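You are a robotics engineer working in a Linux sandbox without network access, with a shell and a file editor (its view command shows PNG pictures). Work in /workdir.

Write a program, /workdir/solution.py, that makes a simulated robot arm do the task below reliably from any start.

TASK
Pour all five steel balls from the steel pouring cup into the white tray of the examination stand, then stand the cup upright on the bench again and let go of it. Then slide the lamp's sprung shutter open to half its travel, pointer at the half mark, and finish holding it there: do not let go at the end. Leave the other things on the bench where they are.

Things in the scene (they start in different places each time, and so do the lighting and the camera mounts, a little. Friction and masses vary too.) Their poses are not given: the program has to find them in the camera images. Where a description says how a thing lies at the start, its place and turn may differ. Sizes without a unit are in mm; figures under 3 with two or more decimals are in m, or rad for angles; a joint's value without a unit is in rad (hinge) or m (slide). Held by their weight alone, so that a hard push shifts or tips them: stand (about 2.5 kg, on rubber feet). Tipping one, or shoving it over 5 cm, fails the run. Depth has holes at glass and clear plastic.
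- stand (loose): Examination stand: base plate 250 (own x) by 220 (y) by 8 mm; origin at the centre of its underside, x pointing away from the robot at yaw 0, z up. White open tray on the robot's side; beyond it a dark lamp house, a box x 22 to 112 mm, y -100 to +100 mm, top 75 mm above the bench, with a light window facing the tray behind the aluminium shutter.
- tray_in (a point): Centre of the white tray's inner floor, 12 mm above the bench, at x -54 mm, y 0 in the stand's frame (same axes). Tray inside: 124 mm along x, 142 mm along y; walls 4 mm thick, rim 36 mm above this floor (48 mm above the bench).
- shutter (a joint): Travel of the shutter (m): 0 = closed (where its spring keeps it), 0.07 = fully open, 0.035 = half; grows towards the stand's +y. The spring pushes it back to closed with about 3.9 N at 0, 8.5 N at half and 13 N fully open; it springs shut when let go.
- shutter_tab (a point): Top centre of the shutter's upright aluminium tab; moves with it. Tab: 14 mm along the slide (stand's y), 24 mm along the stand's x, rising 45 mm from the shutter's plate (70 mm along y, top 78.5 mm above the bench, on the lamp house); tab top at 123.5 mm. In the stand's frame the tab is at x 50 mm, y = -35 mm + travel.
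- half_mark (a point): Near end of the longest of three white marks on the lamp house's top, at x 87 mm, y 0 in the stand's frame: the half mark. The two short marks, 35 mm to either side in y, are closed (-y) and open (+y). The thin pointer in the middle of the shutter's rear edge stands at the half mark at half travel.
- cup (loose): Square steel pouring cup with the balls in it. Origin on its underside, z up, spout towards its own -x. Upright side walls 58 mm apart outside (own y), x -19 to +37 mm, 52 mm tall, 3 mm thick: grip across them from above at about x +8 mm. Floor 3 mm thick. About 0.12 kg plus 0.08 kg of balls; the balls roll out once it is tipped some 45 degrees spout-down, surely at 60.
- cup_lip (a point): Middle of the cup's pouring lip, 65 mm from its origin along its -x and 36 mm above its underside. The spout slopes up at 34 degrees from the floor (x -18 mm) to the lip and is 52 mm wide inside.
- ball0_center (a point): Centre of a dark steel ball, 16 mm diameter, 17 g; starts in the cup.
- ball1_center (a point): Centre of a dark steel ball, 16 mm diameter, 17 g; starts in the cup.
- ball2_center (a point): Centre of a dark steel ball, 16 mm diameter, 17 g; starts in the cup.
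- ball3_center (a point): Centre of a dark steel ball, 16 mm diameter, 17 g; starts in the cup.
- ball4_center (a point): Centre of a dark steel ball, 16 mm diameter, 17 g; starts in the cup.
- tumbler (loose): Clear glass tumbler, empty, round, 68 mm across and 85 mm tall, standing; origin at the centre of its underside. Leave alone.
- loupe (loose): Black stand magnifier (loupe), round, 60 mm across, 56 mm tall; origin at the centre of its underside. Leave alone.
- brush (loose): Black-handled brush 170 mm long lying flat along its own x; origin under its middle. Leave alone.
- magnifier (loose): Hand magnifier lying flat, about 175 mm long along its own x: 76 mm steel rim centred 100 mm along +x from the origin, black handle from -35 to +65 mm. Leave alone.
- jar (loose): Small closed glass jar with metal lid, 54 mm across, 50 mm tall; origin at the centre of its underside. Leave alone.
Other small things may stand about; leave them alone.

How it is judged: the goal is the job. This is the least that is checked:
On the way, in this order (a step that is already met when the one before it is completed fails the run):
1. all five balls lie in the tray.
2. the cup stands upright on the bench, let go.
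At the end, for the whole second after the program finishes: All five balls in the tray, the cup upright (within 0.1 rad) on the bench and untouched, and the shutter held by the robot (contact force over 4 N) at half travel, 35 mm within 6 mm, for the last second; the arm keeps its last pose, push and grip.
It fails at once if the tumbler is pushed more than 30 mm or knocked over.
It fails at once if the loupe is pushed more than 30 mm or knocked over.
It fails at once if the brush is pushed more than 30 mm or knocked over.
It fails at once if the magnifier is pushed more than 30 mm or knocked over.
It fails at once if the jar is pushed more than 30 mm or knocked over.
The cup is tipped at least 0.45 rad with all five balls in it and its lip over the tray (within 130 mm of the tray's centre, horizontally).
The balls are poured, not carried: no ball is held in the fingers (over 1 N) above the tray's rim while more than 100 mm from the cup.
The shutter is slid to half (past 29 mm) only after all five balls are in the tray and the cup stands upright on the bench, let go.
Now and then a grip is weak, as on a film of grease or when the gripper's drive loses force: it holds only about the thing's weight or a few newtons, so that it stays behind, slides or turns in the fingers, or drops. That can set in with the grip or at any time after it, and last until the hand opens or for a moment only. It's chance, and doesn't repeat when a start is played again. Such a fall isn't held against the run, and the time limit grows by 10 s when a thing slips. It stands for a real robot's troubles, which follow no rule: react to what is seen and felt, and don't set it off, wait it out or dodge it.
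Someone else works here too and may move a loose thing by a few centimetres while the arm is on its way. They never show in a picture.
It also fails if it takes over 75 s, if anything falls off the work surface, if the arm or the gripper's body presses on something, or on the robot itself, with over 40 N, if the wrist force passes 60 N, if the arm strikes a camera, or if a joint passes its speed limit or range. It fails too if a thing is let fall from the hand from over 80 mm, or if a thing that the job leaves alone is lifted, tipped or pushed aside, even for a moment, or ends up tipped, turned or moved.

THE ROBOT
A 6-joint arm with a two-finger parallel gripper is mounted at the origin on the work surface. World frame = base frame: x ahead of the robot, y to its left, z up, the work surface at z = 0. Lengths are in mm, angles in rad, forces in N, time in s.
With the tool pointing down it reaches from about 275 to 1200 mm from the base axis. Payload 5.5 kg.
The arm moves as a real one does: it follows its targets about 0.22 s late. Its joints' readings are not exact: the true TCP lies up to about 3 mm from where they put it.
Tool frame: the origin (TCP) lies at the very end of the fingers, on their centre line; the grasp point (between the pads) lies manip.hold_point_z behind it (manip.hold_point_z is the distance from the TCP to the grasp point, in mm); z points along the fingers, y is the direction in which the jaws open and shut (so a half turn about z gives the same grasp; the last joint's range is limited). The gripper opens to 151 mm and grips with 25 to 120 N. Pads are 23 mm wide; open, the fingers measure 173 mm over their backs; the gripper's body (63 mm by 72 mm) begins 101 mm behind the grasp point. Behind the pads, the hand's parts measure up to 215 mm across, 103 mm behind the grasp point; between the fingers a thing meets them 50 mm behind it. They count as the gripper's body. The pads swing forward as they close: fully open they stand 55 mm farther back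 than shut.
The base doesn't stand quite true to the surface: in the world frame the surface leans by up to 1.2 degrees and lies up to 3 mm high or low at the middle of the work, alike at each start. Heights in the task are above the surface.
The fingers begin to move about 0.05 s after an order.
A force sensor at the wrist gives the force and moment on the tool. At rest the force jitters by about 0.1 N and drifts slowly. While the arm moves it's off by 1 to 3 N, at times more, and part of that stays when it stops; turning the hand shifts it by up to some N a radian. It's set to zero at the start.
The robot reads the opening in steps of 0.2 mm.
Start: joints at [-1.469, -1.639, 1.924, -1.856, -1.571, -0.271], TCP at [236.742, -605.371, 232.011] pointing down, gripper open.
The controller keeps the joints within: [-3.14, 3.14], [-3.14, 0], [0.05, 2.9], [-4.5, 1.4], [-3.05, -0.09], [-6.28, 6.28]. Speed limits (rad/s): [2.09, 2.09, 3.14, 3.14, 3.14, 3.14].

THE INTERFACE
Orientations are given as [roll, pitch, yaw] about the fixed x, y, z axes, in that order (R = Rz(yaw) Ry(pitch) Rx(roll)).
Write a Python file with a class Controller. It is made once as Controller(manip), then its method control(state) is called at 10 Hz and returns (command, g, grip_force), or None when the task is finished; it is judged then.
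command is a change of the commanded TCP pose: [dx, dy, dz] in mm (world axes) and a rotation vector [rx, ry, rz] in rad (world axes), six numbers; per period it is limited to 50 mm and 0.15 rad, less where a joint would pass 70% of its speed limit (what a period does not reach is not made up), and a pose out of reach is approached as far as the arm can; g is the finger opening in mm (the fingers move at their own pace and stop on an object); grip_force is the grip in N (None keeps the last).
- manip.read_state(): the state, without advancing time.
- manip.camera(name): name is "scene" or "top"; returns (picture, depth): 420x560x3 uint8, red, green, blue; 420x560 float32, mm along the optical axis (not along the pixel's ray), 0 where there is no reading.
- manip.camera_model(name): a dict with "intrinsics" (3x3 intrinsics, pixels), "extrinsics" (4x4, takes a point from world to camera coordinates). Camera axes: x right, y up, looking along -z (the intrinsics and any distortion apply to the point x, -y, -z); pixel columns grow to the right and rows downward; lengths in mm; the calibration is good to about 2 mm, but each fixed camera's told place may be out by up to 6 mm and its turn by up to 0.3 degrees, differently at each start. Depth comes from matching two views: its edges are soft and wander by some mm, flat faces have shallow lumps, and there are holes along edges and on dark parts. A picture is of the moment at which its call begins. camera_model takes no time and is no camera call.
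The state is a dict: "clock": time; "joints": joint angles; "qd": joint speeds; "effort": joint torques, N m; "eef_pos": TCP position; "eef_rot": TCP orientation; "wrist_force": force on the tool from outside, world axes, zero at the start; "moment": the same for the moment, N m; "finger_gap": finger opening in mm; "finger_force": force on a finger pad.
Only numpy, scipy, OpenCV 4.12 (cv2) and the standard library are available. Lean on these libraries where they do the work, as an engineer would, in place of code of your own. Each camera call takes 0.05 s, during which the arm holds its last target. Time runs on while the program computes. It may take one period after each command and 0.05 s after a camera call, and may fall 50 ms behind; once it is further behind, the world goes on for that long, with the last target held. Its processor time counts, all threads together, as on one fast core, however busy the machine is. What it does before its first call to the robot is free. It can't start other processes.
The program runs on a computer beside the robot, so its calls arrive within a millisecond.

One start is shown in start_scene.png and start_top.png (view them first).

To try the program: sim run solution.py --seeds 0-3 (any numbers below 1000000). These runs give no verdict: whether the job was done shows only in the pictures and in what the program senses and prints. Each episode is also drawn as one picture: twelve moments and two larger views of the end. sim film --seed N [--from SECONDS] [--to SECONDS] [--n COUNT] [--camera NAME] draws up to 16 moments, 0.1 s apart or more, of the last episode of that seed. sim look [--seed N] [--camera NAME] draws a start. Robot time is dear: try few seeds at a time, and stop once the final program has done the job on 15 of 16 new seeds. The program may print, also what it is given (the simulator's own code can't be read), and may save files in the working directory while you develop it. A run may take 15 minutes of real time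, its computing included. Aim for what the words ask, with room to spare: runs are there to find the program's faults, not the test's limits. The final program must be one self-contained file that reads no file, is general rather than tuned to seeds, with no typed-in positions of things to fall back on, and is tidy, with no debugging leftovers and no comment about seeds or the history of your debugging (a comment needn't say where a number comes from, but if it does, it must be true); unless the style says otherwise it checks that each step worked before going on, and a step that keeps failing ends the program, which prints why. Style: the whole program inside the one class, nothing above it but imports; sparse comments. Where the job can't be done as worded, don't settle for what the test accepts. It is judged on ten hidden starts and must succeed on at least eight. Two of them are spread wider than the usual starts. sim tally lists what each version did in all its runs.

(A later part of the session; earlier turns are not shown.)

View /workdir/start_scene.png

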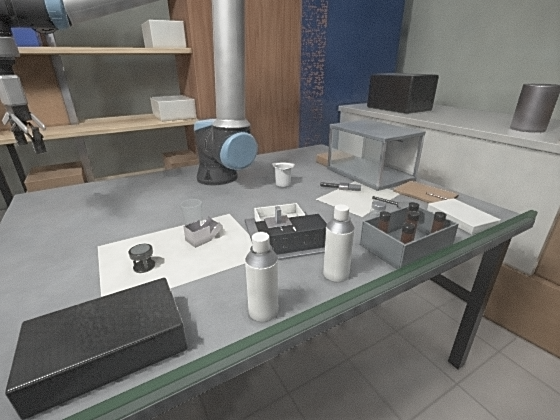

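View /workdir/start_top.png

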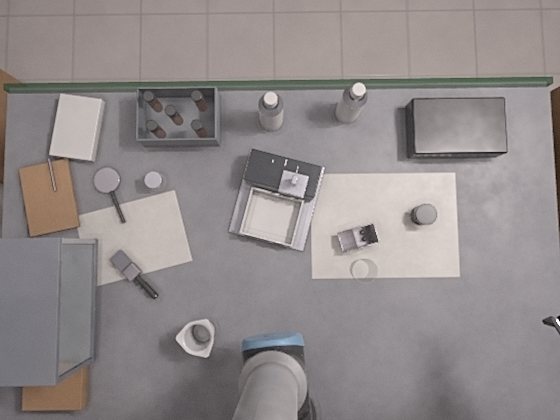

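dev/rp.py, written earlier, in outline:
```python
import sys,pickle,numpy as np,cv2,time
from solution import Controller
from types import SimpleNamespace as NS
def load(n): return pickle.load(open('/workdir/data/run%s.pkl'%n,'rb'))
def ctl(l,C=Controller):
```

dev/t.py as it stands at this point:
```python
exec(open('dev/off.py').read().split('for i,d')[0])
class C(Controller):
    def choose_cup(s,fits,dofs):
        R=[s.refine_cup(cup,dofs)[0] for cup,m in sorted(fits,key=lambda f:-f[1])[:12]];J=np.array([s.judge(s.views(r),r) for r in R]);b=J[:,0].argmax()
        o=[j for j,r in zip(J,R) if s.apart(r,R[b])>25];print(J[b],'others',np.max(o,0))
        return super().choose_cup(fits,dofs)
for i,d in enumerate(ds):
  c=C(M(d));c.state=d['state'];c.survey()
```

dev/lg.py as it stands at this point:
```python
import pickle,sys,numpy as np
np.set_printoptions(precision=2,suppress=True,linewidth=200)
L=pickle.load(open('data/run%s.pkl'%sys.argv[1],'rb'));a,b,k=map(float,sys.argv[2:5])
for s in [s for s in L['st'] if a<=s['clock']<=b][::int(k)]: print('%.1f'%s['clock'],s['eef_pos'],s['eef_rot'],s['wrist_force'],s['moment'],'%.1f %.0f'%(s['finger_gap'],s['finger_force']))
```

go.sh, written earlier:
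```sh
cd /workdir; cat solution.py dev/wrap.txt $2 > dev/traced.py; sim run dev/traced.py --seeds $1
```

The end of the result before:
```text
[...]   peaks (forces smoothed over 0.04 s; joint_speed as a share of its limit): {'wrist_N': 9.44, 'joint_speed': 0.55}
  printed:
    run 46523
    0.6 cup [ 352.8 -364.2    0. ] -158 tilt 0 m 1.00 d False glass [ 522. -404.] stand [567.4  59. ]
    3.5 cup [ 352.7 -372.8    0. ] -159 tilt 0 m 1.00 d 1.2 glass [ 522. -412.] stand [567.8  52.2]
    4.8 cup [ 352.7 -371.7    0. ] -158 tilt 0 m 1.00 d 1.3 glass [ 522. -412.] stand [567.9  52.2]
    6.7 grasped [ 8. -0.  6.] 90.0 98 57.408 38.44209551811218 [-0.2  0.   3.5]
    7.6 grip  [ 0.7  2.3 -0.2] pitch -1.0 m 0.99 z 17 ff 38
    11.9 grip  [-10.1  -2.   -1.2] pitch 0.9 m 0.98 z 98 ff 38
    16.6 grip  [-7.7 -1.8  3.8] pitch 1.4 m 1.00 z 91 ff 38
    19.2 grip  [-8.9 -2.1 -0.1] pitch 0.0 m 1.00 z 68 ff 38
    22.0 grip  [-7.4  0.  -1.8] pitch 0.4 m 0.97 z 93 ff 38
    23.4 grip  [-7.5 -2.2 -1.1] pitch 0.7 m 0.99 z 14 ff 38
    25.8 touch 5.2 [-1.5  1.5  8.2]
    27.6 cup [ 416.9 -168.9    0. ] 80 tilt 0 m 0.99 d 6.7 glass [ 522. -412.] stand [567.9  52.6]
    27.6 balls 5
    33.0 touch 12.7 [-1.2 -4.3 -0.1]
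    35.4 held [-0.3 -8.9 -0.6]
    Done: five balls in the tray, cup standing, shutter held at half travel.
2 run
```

```bash
cd /workdir; cat > dev/t.py <<'E'
from rp import *
import glob
for f in sorted(glob.glob('data/run*.pkl')):
    L=pickle.load(open(f,'rb'))['looks'];H=[l for l in L if l['in_hand'] is not None]
    if len(H)<5 or 'run000' in f: continue
    A=[];b=[]
    for k,l in enumerate((H[0],H[-1])):
        c=ctl(l);e=c.tcp()@c.in_hand;cup=c.refine_cup(c.refine_cup(e,[0,1,2])[0],[0,1,2])[0];d=c.local(e,cup[:3,3])
        A.append(e[:2,1]);b.append(d[1])
        if k==0:xg=e[:2,0]
        else:A.append(e[:2,0]-xg);b.append(d[0])
    A=np.array(A);o=np.linalg.solve(A.T@A+.05*np.eye(2),A.T@b)
    s=H[0]['cams']['top'][2][:2,3]-L[1]['cams']['top'][2][:2,3]
    # wrist seen at several heights
    out=[]
    from scipy import optimize
    c=ctl(H[0]);cam=c.cams['scene'];tcp=c.tcp();P=c.local(tcp,cam.points[cam.depth>0])
    p=P[(abs(P[:,2]+315)<20)&(np.hypot(*P[:,:2].T)<62),:2];r=optimize.least_squares(lambda x:np.hypot(*(p-x[:2]).T)-x[2],[0,0,44],loss='cauchy').x
    q=P[(abs(P[:,2]+215)<25)&(np.hypot(*P[:,:2].T)<55)]
    sh=[(np.eye(4),[(-21,-20.9,-36,36,-300,0),(20.9,21,-36,36,-300,0),(-21,21,-36,-35.9,-300,0),(-21,21,35.9,36,-300,0)])]
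    T=c.register(sh,np.eye(4),q,[0,1],(6,4,3,2,2,2,2,2))[0]
    print(f,'o',o,'shift',s,'o-s',o-s,'wrist',tcp[:2,:2]@r[:2],r[2].round(1),'body',tcp[:2,:2]@T[:2,3],round(np.degrees(c.yaw(tcp))))
E
python3 dev/t.py
```

```text
data/run148.pkl o [0.3 1.6] shift [ 2.3 -1.3] o-s [-2.   2.9] wrist [2.3 0.8] 43.2 body [-0.6 -3.4] 171
data/run17396.pkl o [ 0.7 -3.3] shift [ 0.1 -3.2] o-s [ 0.5 -0. ] wrist [-1.4  0.5] 45.9 body [-0.5 -0.7] 23
data/run18937.pkl o [-3.3 -2.3] shift [ 3.3 -1.1] o-s [-6.6 -1.2] wrist [1.9 1.1] 43.2 body [-1.4  0.6] 28
data/run33364.pkl o [2.3 0.8] shift [ 3.2 -4.9] o-s [-0.9  5.8] wrist [ 4.2 -0.5] 41.7 body [ 1.5 -0.8] 106
data/run38094.pkl o [0.8 0.1] shift [ 5.4 -5.3] o-s [-4.6  5.4] wrist [ 3.1 -0.7] 41.7 body [0.1 0.9] 176
data/run39973.pkl o [ 0.7 -0.7] shift [ 2.1 -3.8] o-s [-1.4  3.1] wrist [ 2.  -0.3] 42.3 body [-0.1 -0.8] 122
data/run45511.pkl o [ 2.1 -2.5] shift [ 2.7 -5.3] o-s [-0.6  2.7] wrist [3.4 0.8] 43.5 body [-0.2 -5.1] 163
data/run46523.pkl o [-0.2 -4.4] shift [ 0.3 -7.7] o-s [-0.5  3.3] wrist [ 5.7 -2. ] 39.3 body [-0.8 -1.6] 21
data/run51801.pkl o [ 0.6 -2.6] shift [ 3.2 -3. ] o-s [-2.6  0.4] wrist [-1.5 -0.9] 45.2 body [-0.7 -0.6] 179
data/run58683.pkl o [ 1.8 -1.5] shift [ 5.2 -3. ] o-s [-3.4  1.5] wrist [ 3.7 -0.6] 41.9 body [ 0.6 -3.2] 161
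data/run60482.pkl o [-1.  -2.2] shift [ 4.5 -4. ] o-s [-5.5  1.8] wrist [4.5 1.1] 42.3 body [-0.8 -1.4] 115
data/run62459.pkl o [ 0.3 -2.4] shift [ 0.9 -4.3] o-s [-0.6  1.9] wrist [ 2.7 -3.6] 41.8 body [ 0.1 -3.8] 102
data/run63067.pkl o [1.  0.1] shift [ 1.3 -3. ] o-s [-0.2  3.2] wrist [3.6 0.7] 41.5 body [-1.3  0.9] 25
```

```bash
cd /workdir; cat > dev/inj.tpl <<'E'

_T=Controller
class Controller(_T):
    left=None; poured=False
    def control(s,st):
        r=super().control(st)
        if r is None: return r
        if s.left is None and s.in_hand is not None:
            c=s.tcp()@s.in_hand; tip=np.degrees(s.tilt(c)); d=np.hypot(*(c[:2,3]-s.apply(s.stand,s.TRAY)[:2])); z=c[2,3]
            s.poured|=tip>60
            if COND: s.left=N; s.p('INJECT',c[:3,3],round(tip))
        if s.left: s.left-=1; return r[0],GAP,r[2]
        return r
E
cat > dev/inj.sh <<'E'
cd /workdir; sed "s/COND/$2/; s/left=N/left=$3/; s/GAP/$4/" dev/inj.tpl > dev/inj.txt; bash dev/go.sh $1 dev/inj.txt | grep -v -e align | cut -c1-200
E
bash dev/inj.sh 20 True 9 60; bash dev/inj.sh 21 "d<260 and z>60" 4 62; bash dev/inj.sh 22 "tip>62" 4 62;  bash dev/inj.sh 23 "tip>20" 3 57.9
```

```text
seed 20: stopped at 0.00 s: the program stopped with an error, or used up its computing time (0.0 s)
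  peaks (forces smoothed over 0.04 s; joint_speed as a share of its limit): {'wrist_N': 0.0, 'joint_speed': 0.0}
  printed:
    Traceback (most recent call last):
      File "/workdir/dev/traced.py", line 937
        left=9one; poured=False
             ^
    SyntaxError: invalid decimal literal
1 run
seed 21: stopped at 0.00 s: the program stopped with an error, or used up its computing time (0.0 s)
  peaks (forces smoothed over 0.04 s; joint_speed as a share of its limit): {'wrist_N': 0.0, 'joint_speed': 0.0}
  printed:
    Traceback (most recent call last):
      File "/workdir/dev/traced.py", line 937
        left=4one; poured=False
             ^
    SyntaxError: invalid decimal literal
1 run
seed 22: stopped at 0.00 s: the program stopped with an error, or used up its computing time (0.0 s)
  peaks (forces smoothed over 0.04 s; joint_speed as a share of its limit): {'wrist_N': 0.0, 'joint_speed': 0.0}
  printed:
    Traceback (most recent call last):
      File "/workdir/dev/traced.py", line 937
        left=4one; poured=False
             ^
    SyntaxError: invalid decimal literal
1 run
seed 23: stopped at 0.00 s: the program stopped with an error, or used up its computing time (0.0 s)
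  peaks (forces smoothed over 0.04 s; joint_speed as a share of its limit): {'wrist_N': 0.0, 'joint_speed': 0.0}
  printed:
    Traceback (most recent call last):
      File "/workdir/dev/traced.py", line 937
        left=3one; poured=False
             ^
    SyntaxError: invalid decimal literal
1 run
```

```bash
cd /workdir; sed -i 's/left=N\/left=$3/left=N;\/left=$3;/' dev/inj.sh; cat dev/inj.sh; bash dev/inj.sh 20 True 9 60; bash dev/inj.sh 21 "d<260 and z>60" 4 62; bash dev/inj.sh 22 "tip>62" 4 62;  bash dev/inj.sh 23 "tip>20" 3 57.9
```

```text
cd /workdir; sed "s/COND/$2/; s/left=N;/left=$3;/; s/GAP/$4/" dev/inj.tpl > dev/inj.txt; bash dev/go.sh $1 dev/inj.txt | grep -v -e align | cut -c1-200
seed 20: ran (64.01 s, 1.01 s of it while the program computed)
  peaks (forces smoothed over 0.04 s; joint_speed as a share of its limit): {'wrist_N': 9.08, 'joint_speed': 0.33}; upsets: ['stand was moved 26 mm at 16.8 s']
  printed:
    run 30881
    0.6 cup [ 533.6 -275.4    0. ] -21 tilt 0 m 0.99 d False glass [ 538. -416.] stand [522.7 186.3]
    2.9 cup [ 538.4 -275.3    0. ] -19 tilt 0 m 0.98 d 1.9 glass [ 542.8 -416.5] stand [527.2 185.2]
    4.2 cup [ 537.  -275.6    0. ] -18 tilt 0 m 0.98 d 1.5 glass [ 542.8 -416.5] stand [527.9 185.6]
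    6.1 grasped [8. 0. 6.] 90.0 24 57.6 37.63026322490305 [-0.2 -0.5  4.2]
    6.1 INJECT [ 537.2 -275.1   -0. ] 0
    6.9 grip SLIP [  0.8  -2.4 -17.3] pitch -0.6 m 0.99 z -0 ff 0
    6.8 s: the cup slipped in the fingers; putting the cup down
    7.0 grip  [-0.7 -2.6  1.1] pitch 1.2 m 0.97 z 0 ff 0
    8.9 cup [ 537.2 -277.7    0. ] -19 tilt 0 m 1.00 d 2.8 glass [ 542.8 -416.5] stand [527.7 185.6]
    8.9 balls 0
    8.8 s, pouring and standing the cup down: 0 of 5 balls seen in the tray
    10.4 cup [ 537.9 -277.2    0. ] -20 tilt 0 m 0.99 d 0.8 glass [ 543.5 -416.1] stand [527.7 185.2]
    11.6 cup [ 537.7 -276.6    0. ] -19 tilt 0 m 0.98 d 1.1 glass [ 543.5 -416.1] stand [528.  186.2]
    13.4 grasped [8. 0. 6.] 90.0 22 57.408 38.5245555639267 [-0.8 -0.2  4. ]
    14.2 grip  [ 0.5 -1.9  0.2] pitch 0.5 m 0.99 z 17 ff 38
    18.8 grip SLIP [ 0.6 -6.2 -4.2] pitch -7.2 m 0.97 z 139 ff 45
    18.6 s: the cup slipped in the fingers; putting the cup down
    18.9 grip  [ 0.  -4.1  0.9] pitch -1.5 m 0.96 z 139 ff 45
    21.9 grip  [-1.4 -2.7 -3.9] pitch 4.7 m 0.99 z 143 ff 110
    23.8 grip SLIP [-4.8 -2.8 -4.2] pitch 7.9 m 0.99 z 10 ff 110
    24.7 grip  [-0.5 -2.1 -0.4] pitch 0.5 m 1.00 z 14 ff 110
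    27.2 touch 5.6 [-1.1  0.4  7.6]
    29.0 cup [ 500.9 -149.3    0. ] 91 tilt 0 m 0.99 d 3.0 glass [ 546. -416.] stand [506.7 201.4]
    29.0 balls 0
    28.9 s, pouring and standing the cup down: 0 of 5 balls seen in the tray
    30.6 cup [ 498.5 -149.7    0. ] 92 tilt 0 m 0.98 d 1.3 glass [ 542. -416.] stand [505.1 201.8]
    31.8 cup [ 499.2 -150.4    0. ] 90 tilt 0 m 0.99 d 1.9 glass [ 542. -416.] stand [505.5 201.5]
    33.7 grasped [8. 0. 6.] 90.0 100 57.408 37.96227514743805 [ 0.3 -1.   4. ]
    34.6 grip  [ 0.1 -0.3 -1.4] pitch 2.1 m 0.96 z 17 ff 39
    38.2 grip  [ 1.8 -1.5 -0.5] pitch -3.4 m 0.99 z 98 ff 37
    42.9 grip  [ 1.6  0.3 -0.2] pitch -1.2 m 0.97 z 91 ff 37
    45.5 grip  [ 0.7  0.9 -2.6] pitch -1.1 m 0.96 z 68 ff 37
    48.8 grip  [ 1.1 -1.7  0.7] pitch -0.7 m 1.00 z 98 ff 37
    50.3 grip  [ 1.  -0.8 -1. ] pitch 0.5 m 0.98 z 14 ff 37
    52.7 touch 5.3 [-0.7 -0.6  3.4]
    54.5 cup [ 499.3 -149.3    0. ] 89 tilt 0 m 1.00 d 2.0 glass [ 542. -416.] stand [504.7 201.7]
    54.5 balls 5
    60.2 touch 13.4 [-0.1 -5.4  0.1]
    62.6 held [ 0.8 -9.4 -0.1]
    Done: five balls in the tray, cup standing, shutter held at half travel.
seed 20 drawn, picture: /workdir/pics/film_36_20.png
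1 run
seed 21: ran (60.04 s, 1.04 s of it while the program computed)
  peaks (forces smoothed over 0.04 s; joint_speed as a share of its limit): {'wrist_N': 12.32, 'joint_speed': 0.59}
  printed:
    run 4791
    0.6 cup [ 467.1 -293.6    0. ] 164 tilt 0 m 0.98 d False glass [ 658. -276.] stand [480.8  33.8]
    2.7 cup [ 467.  -298.3    0. ] 164 tilt 0 m 0.98 d 1.7 glass [ 658. -280.] stand [481.7  30.5]
    4.0 cup [ 466.7 -298.3    0. ] 164 tilt 0 m 1.00 d 0.5 glass [ 658. -280.] stand [481.7  30.6]
    5.8 grasped [8. 0. 6.] 90.0 13 57.408 38.42182517051697 [-0.4  0.3  4.3]
    6.6 grip  [-0.8  0.3  1.9] pitch -0.4 m 0.98 z 17 ff 38
    8.6 INJECT [ 462.3 -201.4  143.5] 0
    9.2 s, pouring and standing the cup down: the cup fell from the fingers
    11.4 cup [ 419.9 -112.3    0. ] 164 tilt 0 m 0.97 d 173.7 glass [ 658. -276.] stand [482.7  31.3]
    13.6 cup [ 420.  -111.8    0. ] 164 tilt 0 m 1.00 d 1.4 glass [ 658. -280.] stand [481.8  30. ]
    14.9 cup [ 419.5 -112.6    0. ] 165 tilt 0 m 0.98 d 1.7 glass [ 658. -280.] stand [482.   30.5]
    16.8 grasped [ 8. -0.  6.] 90.0 12 57.408 38.62204313278198 [-0.1  0.2  3.6]
    17.7 grip  [-2.2  1.6  0.5] pitch 1.5 m 0.98 z 17 ff 38
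    17.8 grip  [-0.5 -0.2  0.3] pitch -1.1 m 0.99 z 18 ff 38
    20.2 grip  [ 0.  -1.5 -1.2] pitch -0.5 m 0.99 z 95 ff 38
    21.7 grip  [-2.7 -1.7  0.3] pitch -0.6 m 0.99 z 14 ff 38
    23.6 touch 2.8 [-0.7  1.5  7.8]
    25.4 cup [ 321.4 -239.6    0. ] 164 tilt 0 m 0.97 d 2.4 glass [ 658. -280.] stand [482.   30.6]
    25.4 balls 0
    25.3 s, pouring and standing the cup down: 0 of 5 balls seen in the tray
    26.8 cup [ 321.5 -241.2    0. ] 166 tilt 0 m 1.00 d 2.5 glass [ 658. -280.] stand [481.4  30.1]
    28.1 cup [ 321.8 -240.5    0. ] 166 tilt 0 m 0.99 d 1.1 glass [ 658. -280.] stand [481.3  30.6]
    30.0 grasped [ 8. -0.  6.] 90.0 100 57.6 37.37510025501251 [-0.1 -0.3  4.4]
    30.9 grip  [-0.7 -1.4  1. ] pitch -0.2 m 0.99 z 17 ff 37
    34.5 grip  [ 2.7 -0.1  0.4] pitch -0.7 m 0.95 z 98 ff 37
    39.2 grip  [ 4.8 -0.3 -3.1] pitch -0.9 m 0.98 z 91 ff 37
    41.8 grip  [ 1.6 -1.   1.8] pitch 0.1 m 0.94 z 68 ff 37
    44.8 grip  [ 1.6 -1.5 -1.9] pitch 2.4 m 0.99 z 93 ff 37
    46.2 grip  [ 1.7 -1.1 -1.7] pitch 2.7 m 1.00 z 14 ff 37
    49.1 touch 7.6 [-1.1  1.9 13. ]
    50.9 cup [ 335.4 -219.4    0. ] 76 tilt 0 m 0.99 d 4.4 glass [ 658. -280.] stand [481.8  30.6]
    50.9 balls 5
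    56.2 touch 11.4 [-0.9 -3.8 -0. ]
    58.6 held [-3.8 -8.8  1.5]
    Done: five balls in the tray, cup standing, shutter held at half travel.
seed 21 drawn, picture: /workdir/pics/film_37_21.png
1 run
seed 22: ran (21.81 s, 1.21 s of it while the program computed)
  peaks (forces smoothed over 0.04 s; joint_speed as a share of its limit): {'wrist_N': 8.76, 'joint_speed': 0.31}
  printed:
    run 40747
    0.6 cup [ 605.1 -269.6    0. ] 12 tilt 0 m 1.00 d False glass [ 450. -212.] stand [491. -17.]
    3.2 cup [ 613.4 -270.8    0. ] 12 tilt 0 m 1.00 d 0.8 glass [ 459.  -212.9] stand [499.4 -17.7]
    4.5 cup [ 613.3 -270.6    0. ] 12 tilt 0 m 1.00 d 0.5 glass [ 459.  -212.9] stand [499.9 -18.5]
    6.3 grasped [8. 0. 6.] 90.0 50 57.408 39.11612927913666 [-0.1 -0.1  3.4]
    7.1 grip  [ 0.8 -0.9 -0.1] pitch 0.2 m 0.99 z 17 ff 39
    10.8 grip  [-0.7 -2.9  1.3] pitch -3.2 m 0.99 z 143 ff 39
    14.6 INJECT [439.9  44.   86.6] 62
    15.2 s, pouring and standing the cup down: the cup fell from the fingers
    Stopped: the cup was not found in a pose in which it can be gripped
seed 22 drawn, picture: /workdir/pics/film_38_22.png
1 run
seed 23: ran (66.63 s, 0.92 s of it while the program computed)
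  peaks (forces smoothed over 0.04 s; joint_speed as a share of its limit): {'wrist_N': 10.87, 'joint_speed': 0.49}; upsets: ['stand was moved 27 mm at 9.7 s']
  printed:
    run 55113
    0.6 cup [ 460.7 -469.9    0. ] -65 tilt 0 m 0.98 d False glass [ 466. -268.] stand [493.8 163.8]
    2.4 cup [ 463.7 -474.6    0. ] -64 tilt 0 m 0.95 d 0.5 glass [ 466. -272.] stand [496.3 159.4]
    3.6 cup [ 463.7 -475.7    0. ] -65 tilt 0 m 0.98 d 1.1 glass [ 466. -272.] stand [496.5 159.7]
    5.5 grasped [ 8. -0.  6.] 90.0 100 57.408 38.729045391082764 [-0.2  0.4  3.3]
    6.2 grip  [ 0.2 -2.1 -2.2] pitch -1.5 m 0.92 z 17 ff 44
    11.8 grip SLIP [ 0.8 -4.4  5.5] pitch -14.1 m 0.97 z 149 ff 44
    11.7 s: the cup slipped in the fingers; putting the cup down
    11.9 grip  [-1.8 -4.9 -1.3] pitch 1.7 m 0.96 z 149 ff 44
    13.3 grip SLIP [-7.2 -7.  -5.8] pitch 8.9 m 0.98 z 144 ff 109
    17.1 grip  [-0.5 -1.6 -2.8] pitch 2.3 m 0.94 z 144 ff 109
    19.0 grip  [-1.6  0.3 -2.1] pitch 3.2 m 1.00 z 14 ff 109
    20.8 touch 3.2 [-1.8  1.4  6.3]
    22.6 cup [ 295.4 -271.2    0. ] 76 tilt 0 m 0.99 d 4.9 glass [ 466. -272.] stand [517.6 177. ]
    22.6 balls 0
    22.5 s, pouring and standing the cup down: 0 of 5 balls seen in the tray
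    24.0 cup [ 294.7 -269.6    0. ] 76 tilt 0 m 1.00 d 0.6 glass [ 466. -272.] stand [518.  178.8]
    25.3 cup [ 295.7 -268.7    0. ] 78 tilt 0 m 0.99 d 2.1 glass [ 466. -272.] stand [517.9 178.2]
    27.2 grasped [8. 0. 6.] 90.0 55 57.408 38.281479477882385 [-1.   0.3  3.7]
    28.1 grip SLIP [ -0.6  -0.1 -16.8] pitch -1.0 m 0.99 z 1 ff 9
    28.0 s: the cup slipped in the fingers; putting the cup down
    28.2 grip  [-0.2  0.6 -0.5] pitch -0.2 m 0.98 z 1 ff 9
    29.9 cup [ 294.6 -269.1    0. ] 77 tilt 0 m 0.98 d 1.5 glass [ 466. -272.] stand [518.  179.1]
    29.9 balls 0
    29.8 s, pouring and standing the cup down: 0 of 5 balls seen in the tray
    31.3 cup [ 293.7 -269.9    0. ] 77 tilt 0 m 1.00 d 1.9 glass [ 466. -268.] stand [517.4 179.5]
    32.6 cup [ 293.7 -269.4    0. ] 74 tilt 0 m 0.98 d 3.1 glass [ 466. -268.] stand [517.6 179.4]
    34.5 grasped [8. 0. 6.] 90.0 56 57.408 38.46025764942169 [-1.1  0.1  4.1]
    35.4 grip  [ 1.  -1.   1.9] pitch -2.0 m 0.99 z 17 ff 38
    39.8 grip  [ 1.8 -5.5  2.8] pitch -4.9 m 0.99 z 93 ff 38
    41.2 INJECT [480.9 267.8  67.2] 22
    44.5 grip  [ 1.9 -2.7  0.6] pitch -1.3 m 0.98 z 91 ff 40
    47.1 grip  [ 1.7 -3.1  1.7] pitch -3.8 m 1.00 z 68 ff 40
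    51.2 grip  [-0.3 -0.9 -1.3] pitch 1.1 m 0.95 z 93 ff 40
    52.6 grip  [ 1.3 -0.5 -1.3] pitch 1.8 m 1.00 z 14 ff 40
    55.3 touch 6.2 [-1.5  1.9  9.4]
    57.1 cup [ 296.1 -269.4    0. ] 78 tilt 0 m 0.98 d 1.3 glass [ 466. -268.] stand [517.8 179.6]
    57.1 balls 5
    62.8 touch 11.3 [-2.6 -4.3  1.1]
    65.2 held [-5.5 -8.8  4.6]
    Done: five balls in the tray, cup standing, shutter held at half travel.
seed 23 drawn, picture: /workdir/pics/film_39_23.png
1 run
```

```bash
cd /workdir; python3 dev/lg.py 55113 5 14 3;  python3 dev/lg.py 55113 26.8 28.5 1; python3 dev/lg.py 30881 14 19.5 3; cat > dev/t.py <<'E'
from rp import *
rows=[]
for n,a,b in(('55113',6,14),('30881',18,23)):
  for l in load(n)['looks']:
    if l['in_hand'] is None or not a<l['state']['clock']<b: continue
    c=ctl(l);c.measure_grip();print(n,l['state']['clock'],np.degrees(c.tilt(c.tcp()@c.pose([0,0,0],0,np.pi))),np.degrees(c.tilt(c.cup)));rows.append(panel(c,c.cup))
cv2.imwrite('pics/a.png',np.vstack(rows))
E
python3 dev/t.py; sim film --seed 22 --from 14.4 --to 21 --n 12 --camera top
```

View /workdir/pics/a.png

View /workdir/pics/film_38_22.png

```text
5.0 [ 467.14 -481.72    8.73] [ 3.14 -0.   -1.13] [-0.13  0.31  0.12] [ 0.01 -0.02 -0.  ] 90.0 0
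5.3 [ 467.33 -482.04    8.54] [ 3.14 -0.   -1.13] [-0.29  0.32 -0.91] [0.01 0.06 0.02] 57.4 38
5.7 [ 467.02 -481.46    9.99] [ 3.14 -0.   -1.13] [-0.3   0.58 -2.61] [0.04 0.01 0.02] 57.6 21
6.0 [ 467.23 -481.64   23.19] [ 3.14 -0.   -1.13] [-0.7   0.18 -1.5 ] [ 0.01 -0.01  0.01] 57.2 44
6.3 [ 467.13 -481.49   26.06] [ 3.14 -0.   -1.13] [ 0.15  0.02 -2.47] [ 0.   -0.04  0.01] 57.2 44
6.7 [ 467.1  -481.31   41.11] [ 3.14 -0.   -1.13] [-0.98  0.5  -2.3 ] [ 0.   -0.    0.01] 57.2 44
7.0 [ 467.59 -481.62   86.78] [ 3.14 -0.   -1.13] [ 0.57  0.02 -2.2 ] [-0.   -0.02  0.  ] 57.2 44
7.2 [ 467.87 -481.55  133.76] [ 3.14 -0.   -1.13] [ 0.3   0.37 -0.88] [-0.01 -0.02 -0.  ] 57.2 44
7.5 [ 467.74 -480.49  150.13] [ 3.14 -0.   -1.12] [ 0.05 -0.25 -2.01] [-0.06 -0.02 -0.  ] 57.2 44
7.8 [ 467.89 -467.85  151.6 ] [ 3.14 -0.   -1.08] [-0.66 -0.59 -2.48] [-0.1  -0.02  0.01] 57.2 44
8.2 [ 468.5  -435.05  151.61] [ 3.14 -0.   -0.97] [ 0.34 -0.61 -1.73] [-0.08 -0.03  0.02] 57.2 44
8.4 [ 469.37 -384.25  151.56] [ 3.14 -0.   -0.8 ] [-0.48 -0.19 -1.68] [-0.07 -0.03  0.  ] 57.2 44
8.8 [ 470.26 -319.08  151.36] [ 3.14  0.   -0.58] [-0.64 -0.72 -2.02] [-0.03 -0.03 -0.  ] 57.2 44
9.1 [ 470.87 -243.54  151.05] [ 3.14  0.   -0.32] [-0.2   0.35 -2.25] [-0.02 -0.03  0.02] 57.2 44
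9.3 [ 471.01 -161.74  150.68] [ 3.14  0.   -0.05] [ 0.15  0.48 -1.49] [ 0.02 -0.02  0.  ] 57.2 44
9.7 [470.34 -77.76 150.14] [3.14 0.   0.24] [-0.59  0.93 -2.84] [ 0.03 -0.02  0.03] 57.2 44
9.9 [469.02   4.15 149.72] [3.14 0.01 0.52] [-2.03  0.89 -1.61] [ 0.06 -0.02  0.02] 57.2 44
10.2 [467.17  80.   149.39] [3.14 0.01 0.77] [ 0.76  0.81 -1.11] [ 0.08 -0.    0.02] 57.2 44
10.6 [465.15 145.91 149.14] [-3.14  0.01  1.  ] [ 0.02  0.43 -2.21] [ 0.11 -0.02  0.02] 57.2 44
10.8 [463.31 198.05 148.91] [-3.14  0.01  1.18] [-1.14  0.78 -2.63] [ 0.12 -0.    0.03] 57.2 44
11.2 [461.96 232.55 148.74] [-3.14  0.    1.29] [-0.96  0.28 -2.05] [ 0.14 -0.    0.  ] 57.2 44
11.4 [461.35 246.23 148.64] [-3.14  0.    1.34] [-0.49  0.72 -2.06] [ 0.1  -0.    0.01] 57.2 44
12.0 [461.28 248.09 148.63] [-3.14  0.    1.35] [-0.84  0.13 -1.86] [ 0.04 -0.    0.02] 56.1 109
12.3 [461.21 248.02 148.6 ] [-3.14  0.01  1.35] [-0.95 -0.58 -1.78] [-0.03  0.03 -0.  ] 56.1 109
12.6 [459.65 243.82 147.69] [-3.13  0.13  1.35] [-0.97 -0.1  -1.79] [ 0.5  -0.11  0.01] 56.1 109
12.9 [459.49 241.14 147.92] [-3.14  0.24  1.35] [-1.1   0.42 -2.01] [ 0.95 -0.21  0.01] 56.1 109
13.2 [459.59 240.77 148.09] [-3.14  0.25  1.35] [-0.99  0.16 -2.04] [ 0.96 -0.21 -0.  ] 56.1 109
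13.7 [459.2  240.37 148.49] [-3.14  0.19  1.35] [-0.62 -0.02 -2.7 ] [ 0.78 -0.19  0.01] 56.1 109
14.0 [459.   238.8  149.99] [-3.14  0.11  1.35] [-0.71  0.3  -1.79] [ 0.45 -0.09  0.02] 56.1 109
26.9 [ 296.66 -261.74    8.03] [-3.14  0.01  1.33] [-1.02  0.18 -0.18] [ 0.02 -0.02  0.01] 83.7 0
27.0 [ 296.66 -261.75    7.97] [-3.14  0.01  1.33] [-1.    0.26 -0.23] [ 0.   -0.02 -0.  ] 67.8 0
27.1 [ 296.78 -262.06    8.19] [-3.14  0.01  1.33] [-1.19  0.68  3.18] [-0.02  0.09  0.01] 57.4 38
27.2 [ 296.77 -262.03    8.17] [-3.14  0.01  1.33] [-0.99  0.34  3.72] [0.07 0.08 0.01] 57.4 38
27.3 [ 296.7  -261.85    8.22] [-3.14  0.01  1.33] [-1.11  0.4  -2.05] [-0.02 -0.02  0.  ] 57.4 38
27.4 [ 296.59 -261.52    9.8 ] [-3.14  0.    1.33] [-0.98  0.04 -1.74] [ 0.01 -0.11  0.02] 57.8 10
27.5 [ 296.62 -261.55   14.3 ] [-3.14  0.    1.33] [-1.   -0.05 -0.73] [0.04 0.04 0.01] 57.8 8
27.6 [ 296.71 -261.7    19.52] [-3.14  0.01  1.33] [-1.39  0.34 -0.79] [0.04 0.06 0.01] 57.8 7
27.7 [ 296.76 -261.77   22.98] [-3.14  0.01  1.33] [-1.07  0.15 -0.19] [ 0.03  0.05 -0.  ] 57.8 6
27.8 [ 296.76 -261.73   24.64] [-3.14  0.01  1.33] [-0.78 -0.   -0.59] [-0.01 -0.11  0.01] 57.8 9
27.9 [ 296.75 -261.68   25.37] [-3.14  0.01  1.33] [-0.62 -0.06 -0.86] [-0.02 -0.12  0.01] 57.8 9
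28.0 [ 296.75 -261.67   25.68] [-3.14  0.01  1.33] [-0.73 -0.2  -0.94] [-0.05 -0.09  0.01] 57.8 9
28.3 [ 296.72 -261.64   25.89] [-3.14  0.01  1.33] [-0.96  0.13  0.02] [ 0.01 -0.03  0.01] 64.1 0
28.4 [ 296.73 -261.67   25.92] [-3.14  0.01  1.33] [-0.95  0.06 -0.13] [ 0.03 -0.01  0.01] 75.8 0
28.5 [ 296.73 -261.66   25.92] [-3.14  0.01  1.33] [-0.97 -0.14 -0.22] [ 0.02 -0.03  0.  ] 76.0 0
14.0 [ 545.41 -279.7    24.58] [ 3.13  0.   -0.35] [-0.29 -0.27 -1.98] [ 0.04 -0.   -0.  ] 57.4 38
14.4 [ 545.24 -279.52   27.29] [ 3.13  0.   -0.35] [-0.09  0.03 -2.58] [ 0.02  0.   -0.  ] 57.4 38
14.7 [ 545.47 -279.46   53.66] [ 3.13  0.   -0.35] [-0.09 -0.13 -1.8 ] [ 0.02  0.01 -0.  ] 57.4 38
15.0 [ 546.06 -279.47  103.99] [ 3.13  0.   -0.35] [-0.25 -0.71 -2.42] [ 0.03 -0.02 -0.  ] 57.4 38
15.3 [ 546.15 -279.15  142.76] [ 3.13  0.   -0.35] [-0.07  0.18 -1.38] [ 0.02 -0.   -0.01] 57.4 38
15.6 [ 545.48 -275.18  150.87] [ 3.13  0.   -0.34] [-0.41 -0.84 -1.86] [-0.09 -0.02 -0.02] 57.4 38
15.9 [ 542.8  -249.61  151.36] [ 3.13  0.   -0.25] [-0.12 -0.11 -1.75] [-0.1  -0.03 -0.02] 57.0 45
16.2 [ 537.42 -199.16  151.09] [ 3.13  0.   -0.07] [-0.09  0.03 -2.88] [-0.05 -0.01 -0.01] 57.0 45
16.5 [ 529.72 -130.26  150.8 ] [3.14 0.   0.17] [ 0.04 -0.85 -0.92] [ 0.   -0.04 -0.01] 57.0 45
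16.8 [519.83 -50.15 150.16] [3.14 0.01 0.45] [-0.34 -1.02 -1.15] [ 0.02 -0.02 -0.01] 57.0 45
17.1 [508.63  33.44 149.54] [3.14 0.01 0.75] [ 0.   -0.5  -1.38] [ 0.04 -0.01 -0.  ] 57.0 45
17.4 [497.09 113.16 148.99] [3.14 0.01 1.04] [ 0.7  -1.   -2.61] [ 0.08  0.01 -0.  ] 57.0 45
17.7 [486.54 182.   148.54] [-3.14  0.01  1.28] [ 0.01 -0.5  -1.91] [ 0.13  0.   -0.02] 57.0 45
18.0 [478.39 233.11 148.21] [-3.14  0.01  1.47] [-0.18 -0.52 -2.02] [ 0.15  0.03 -0.03] 57.0 45
18.3 [473.98 259.72 148.01] [-3.14  0.01  1.57] [ 0.16 -0.78 -1.66] [ 0.14  0.03 -0.02] 57.0 45
18.6 [473.11 264.76 147.95] [-3.14  0.01  1.58] [ 0.17 -0.77 -1.88] [ 0.05  0.01 -0.03] 57.0 45
19.2 [472.72 265.46 149.19] [-3.14  0.07  1.58] [ 0.4  -0.63 -1.87] [ 0.36  0.01 -0.  ] 55.5 110
19.5 [473.33 261.77 150.84] [-3.14  0.13  1.59] [ 0.15  0.32 -2.02] [ 0.64  0.02 -0.03] 55.5 110
55113 6.15 0.01304272798213366 0.04016715786094278
55113 11.65 0.02812989603263211 13.449192686123034
55113 11.8333 0.027594608798699963 14.076469854236919
55113 13.2333 14.007926627283776 9.273927046057956
30881 18.6083 0.035054263015140724 0.021767824970448407
30881 18.7917 0.035424359610071406 7.154612903487763
30881 21.7917 7.114614044551436 0.024111131102545726
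picture: /workdir/pics/part_2_22.png
```

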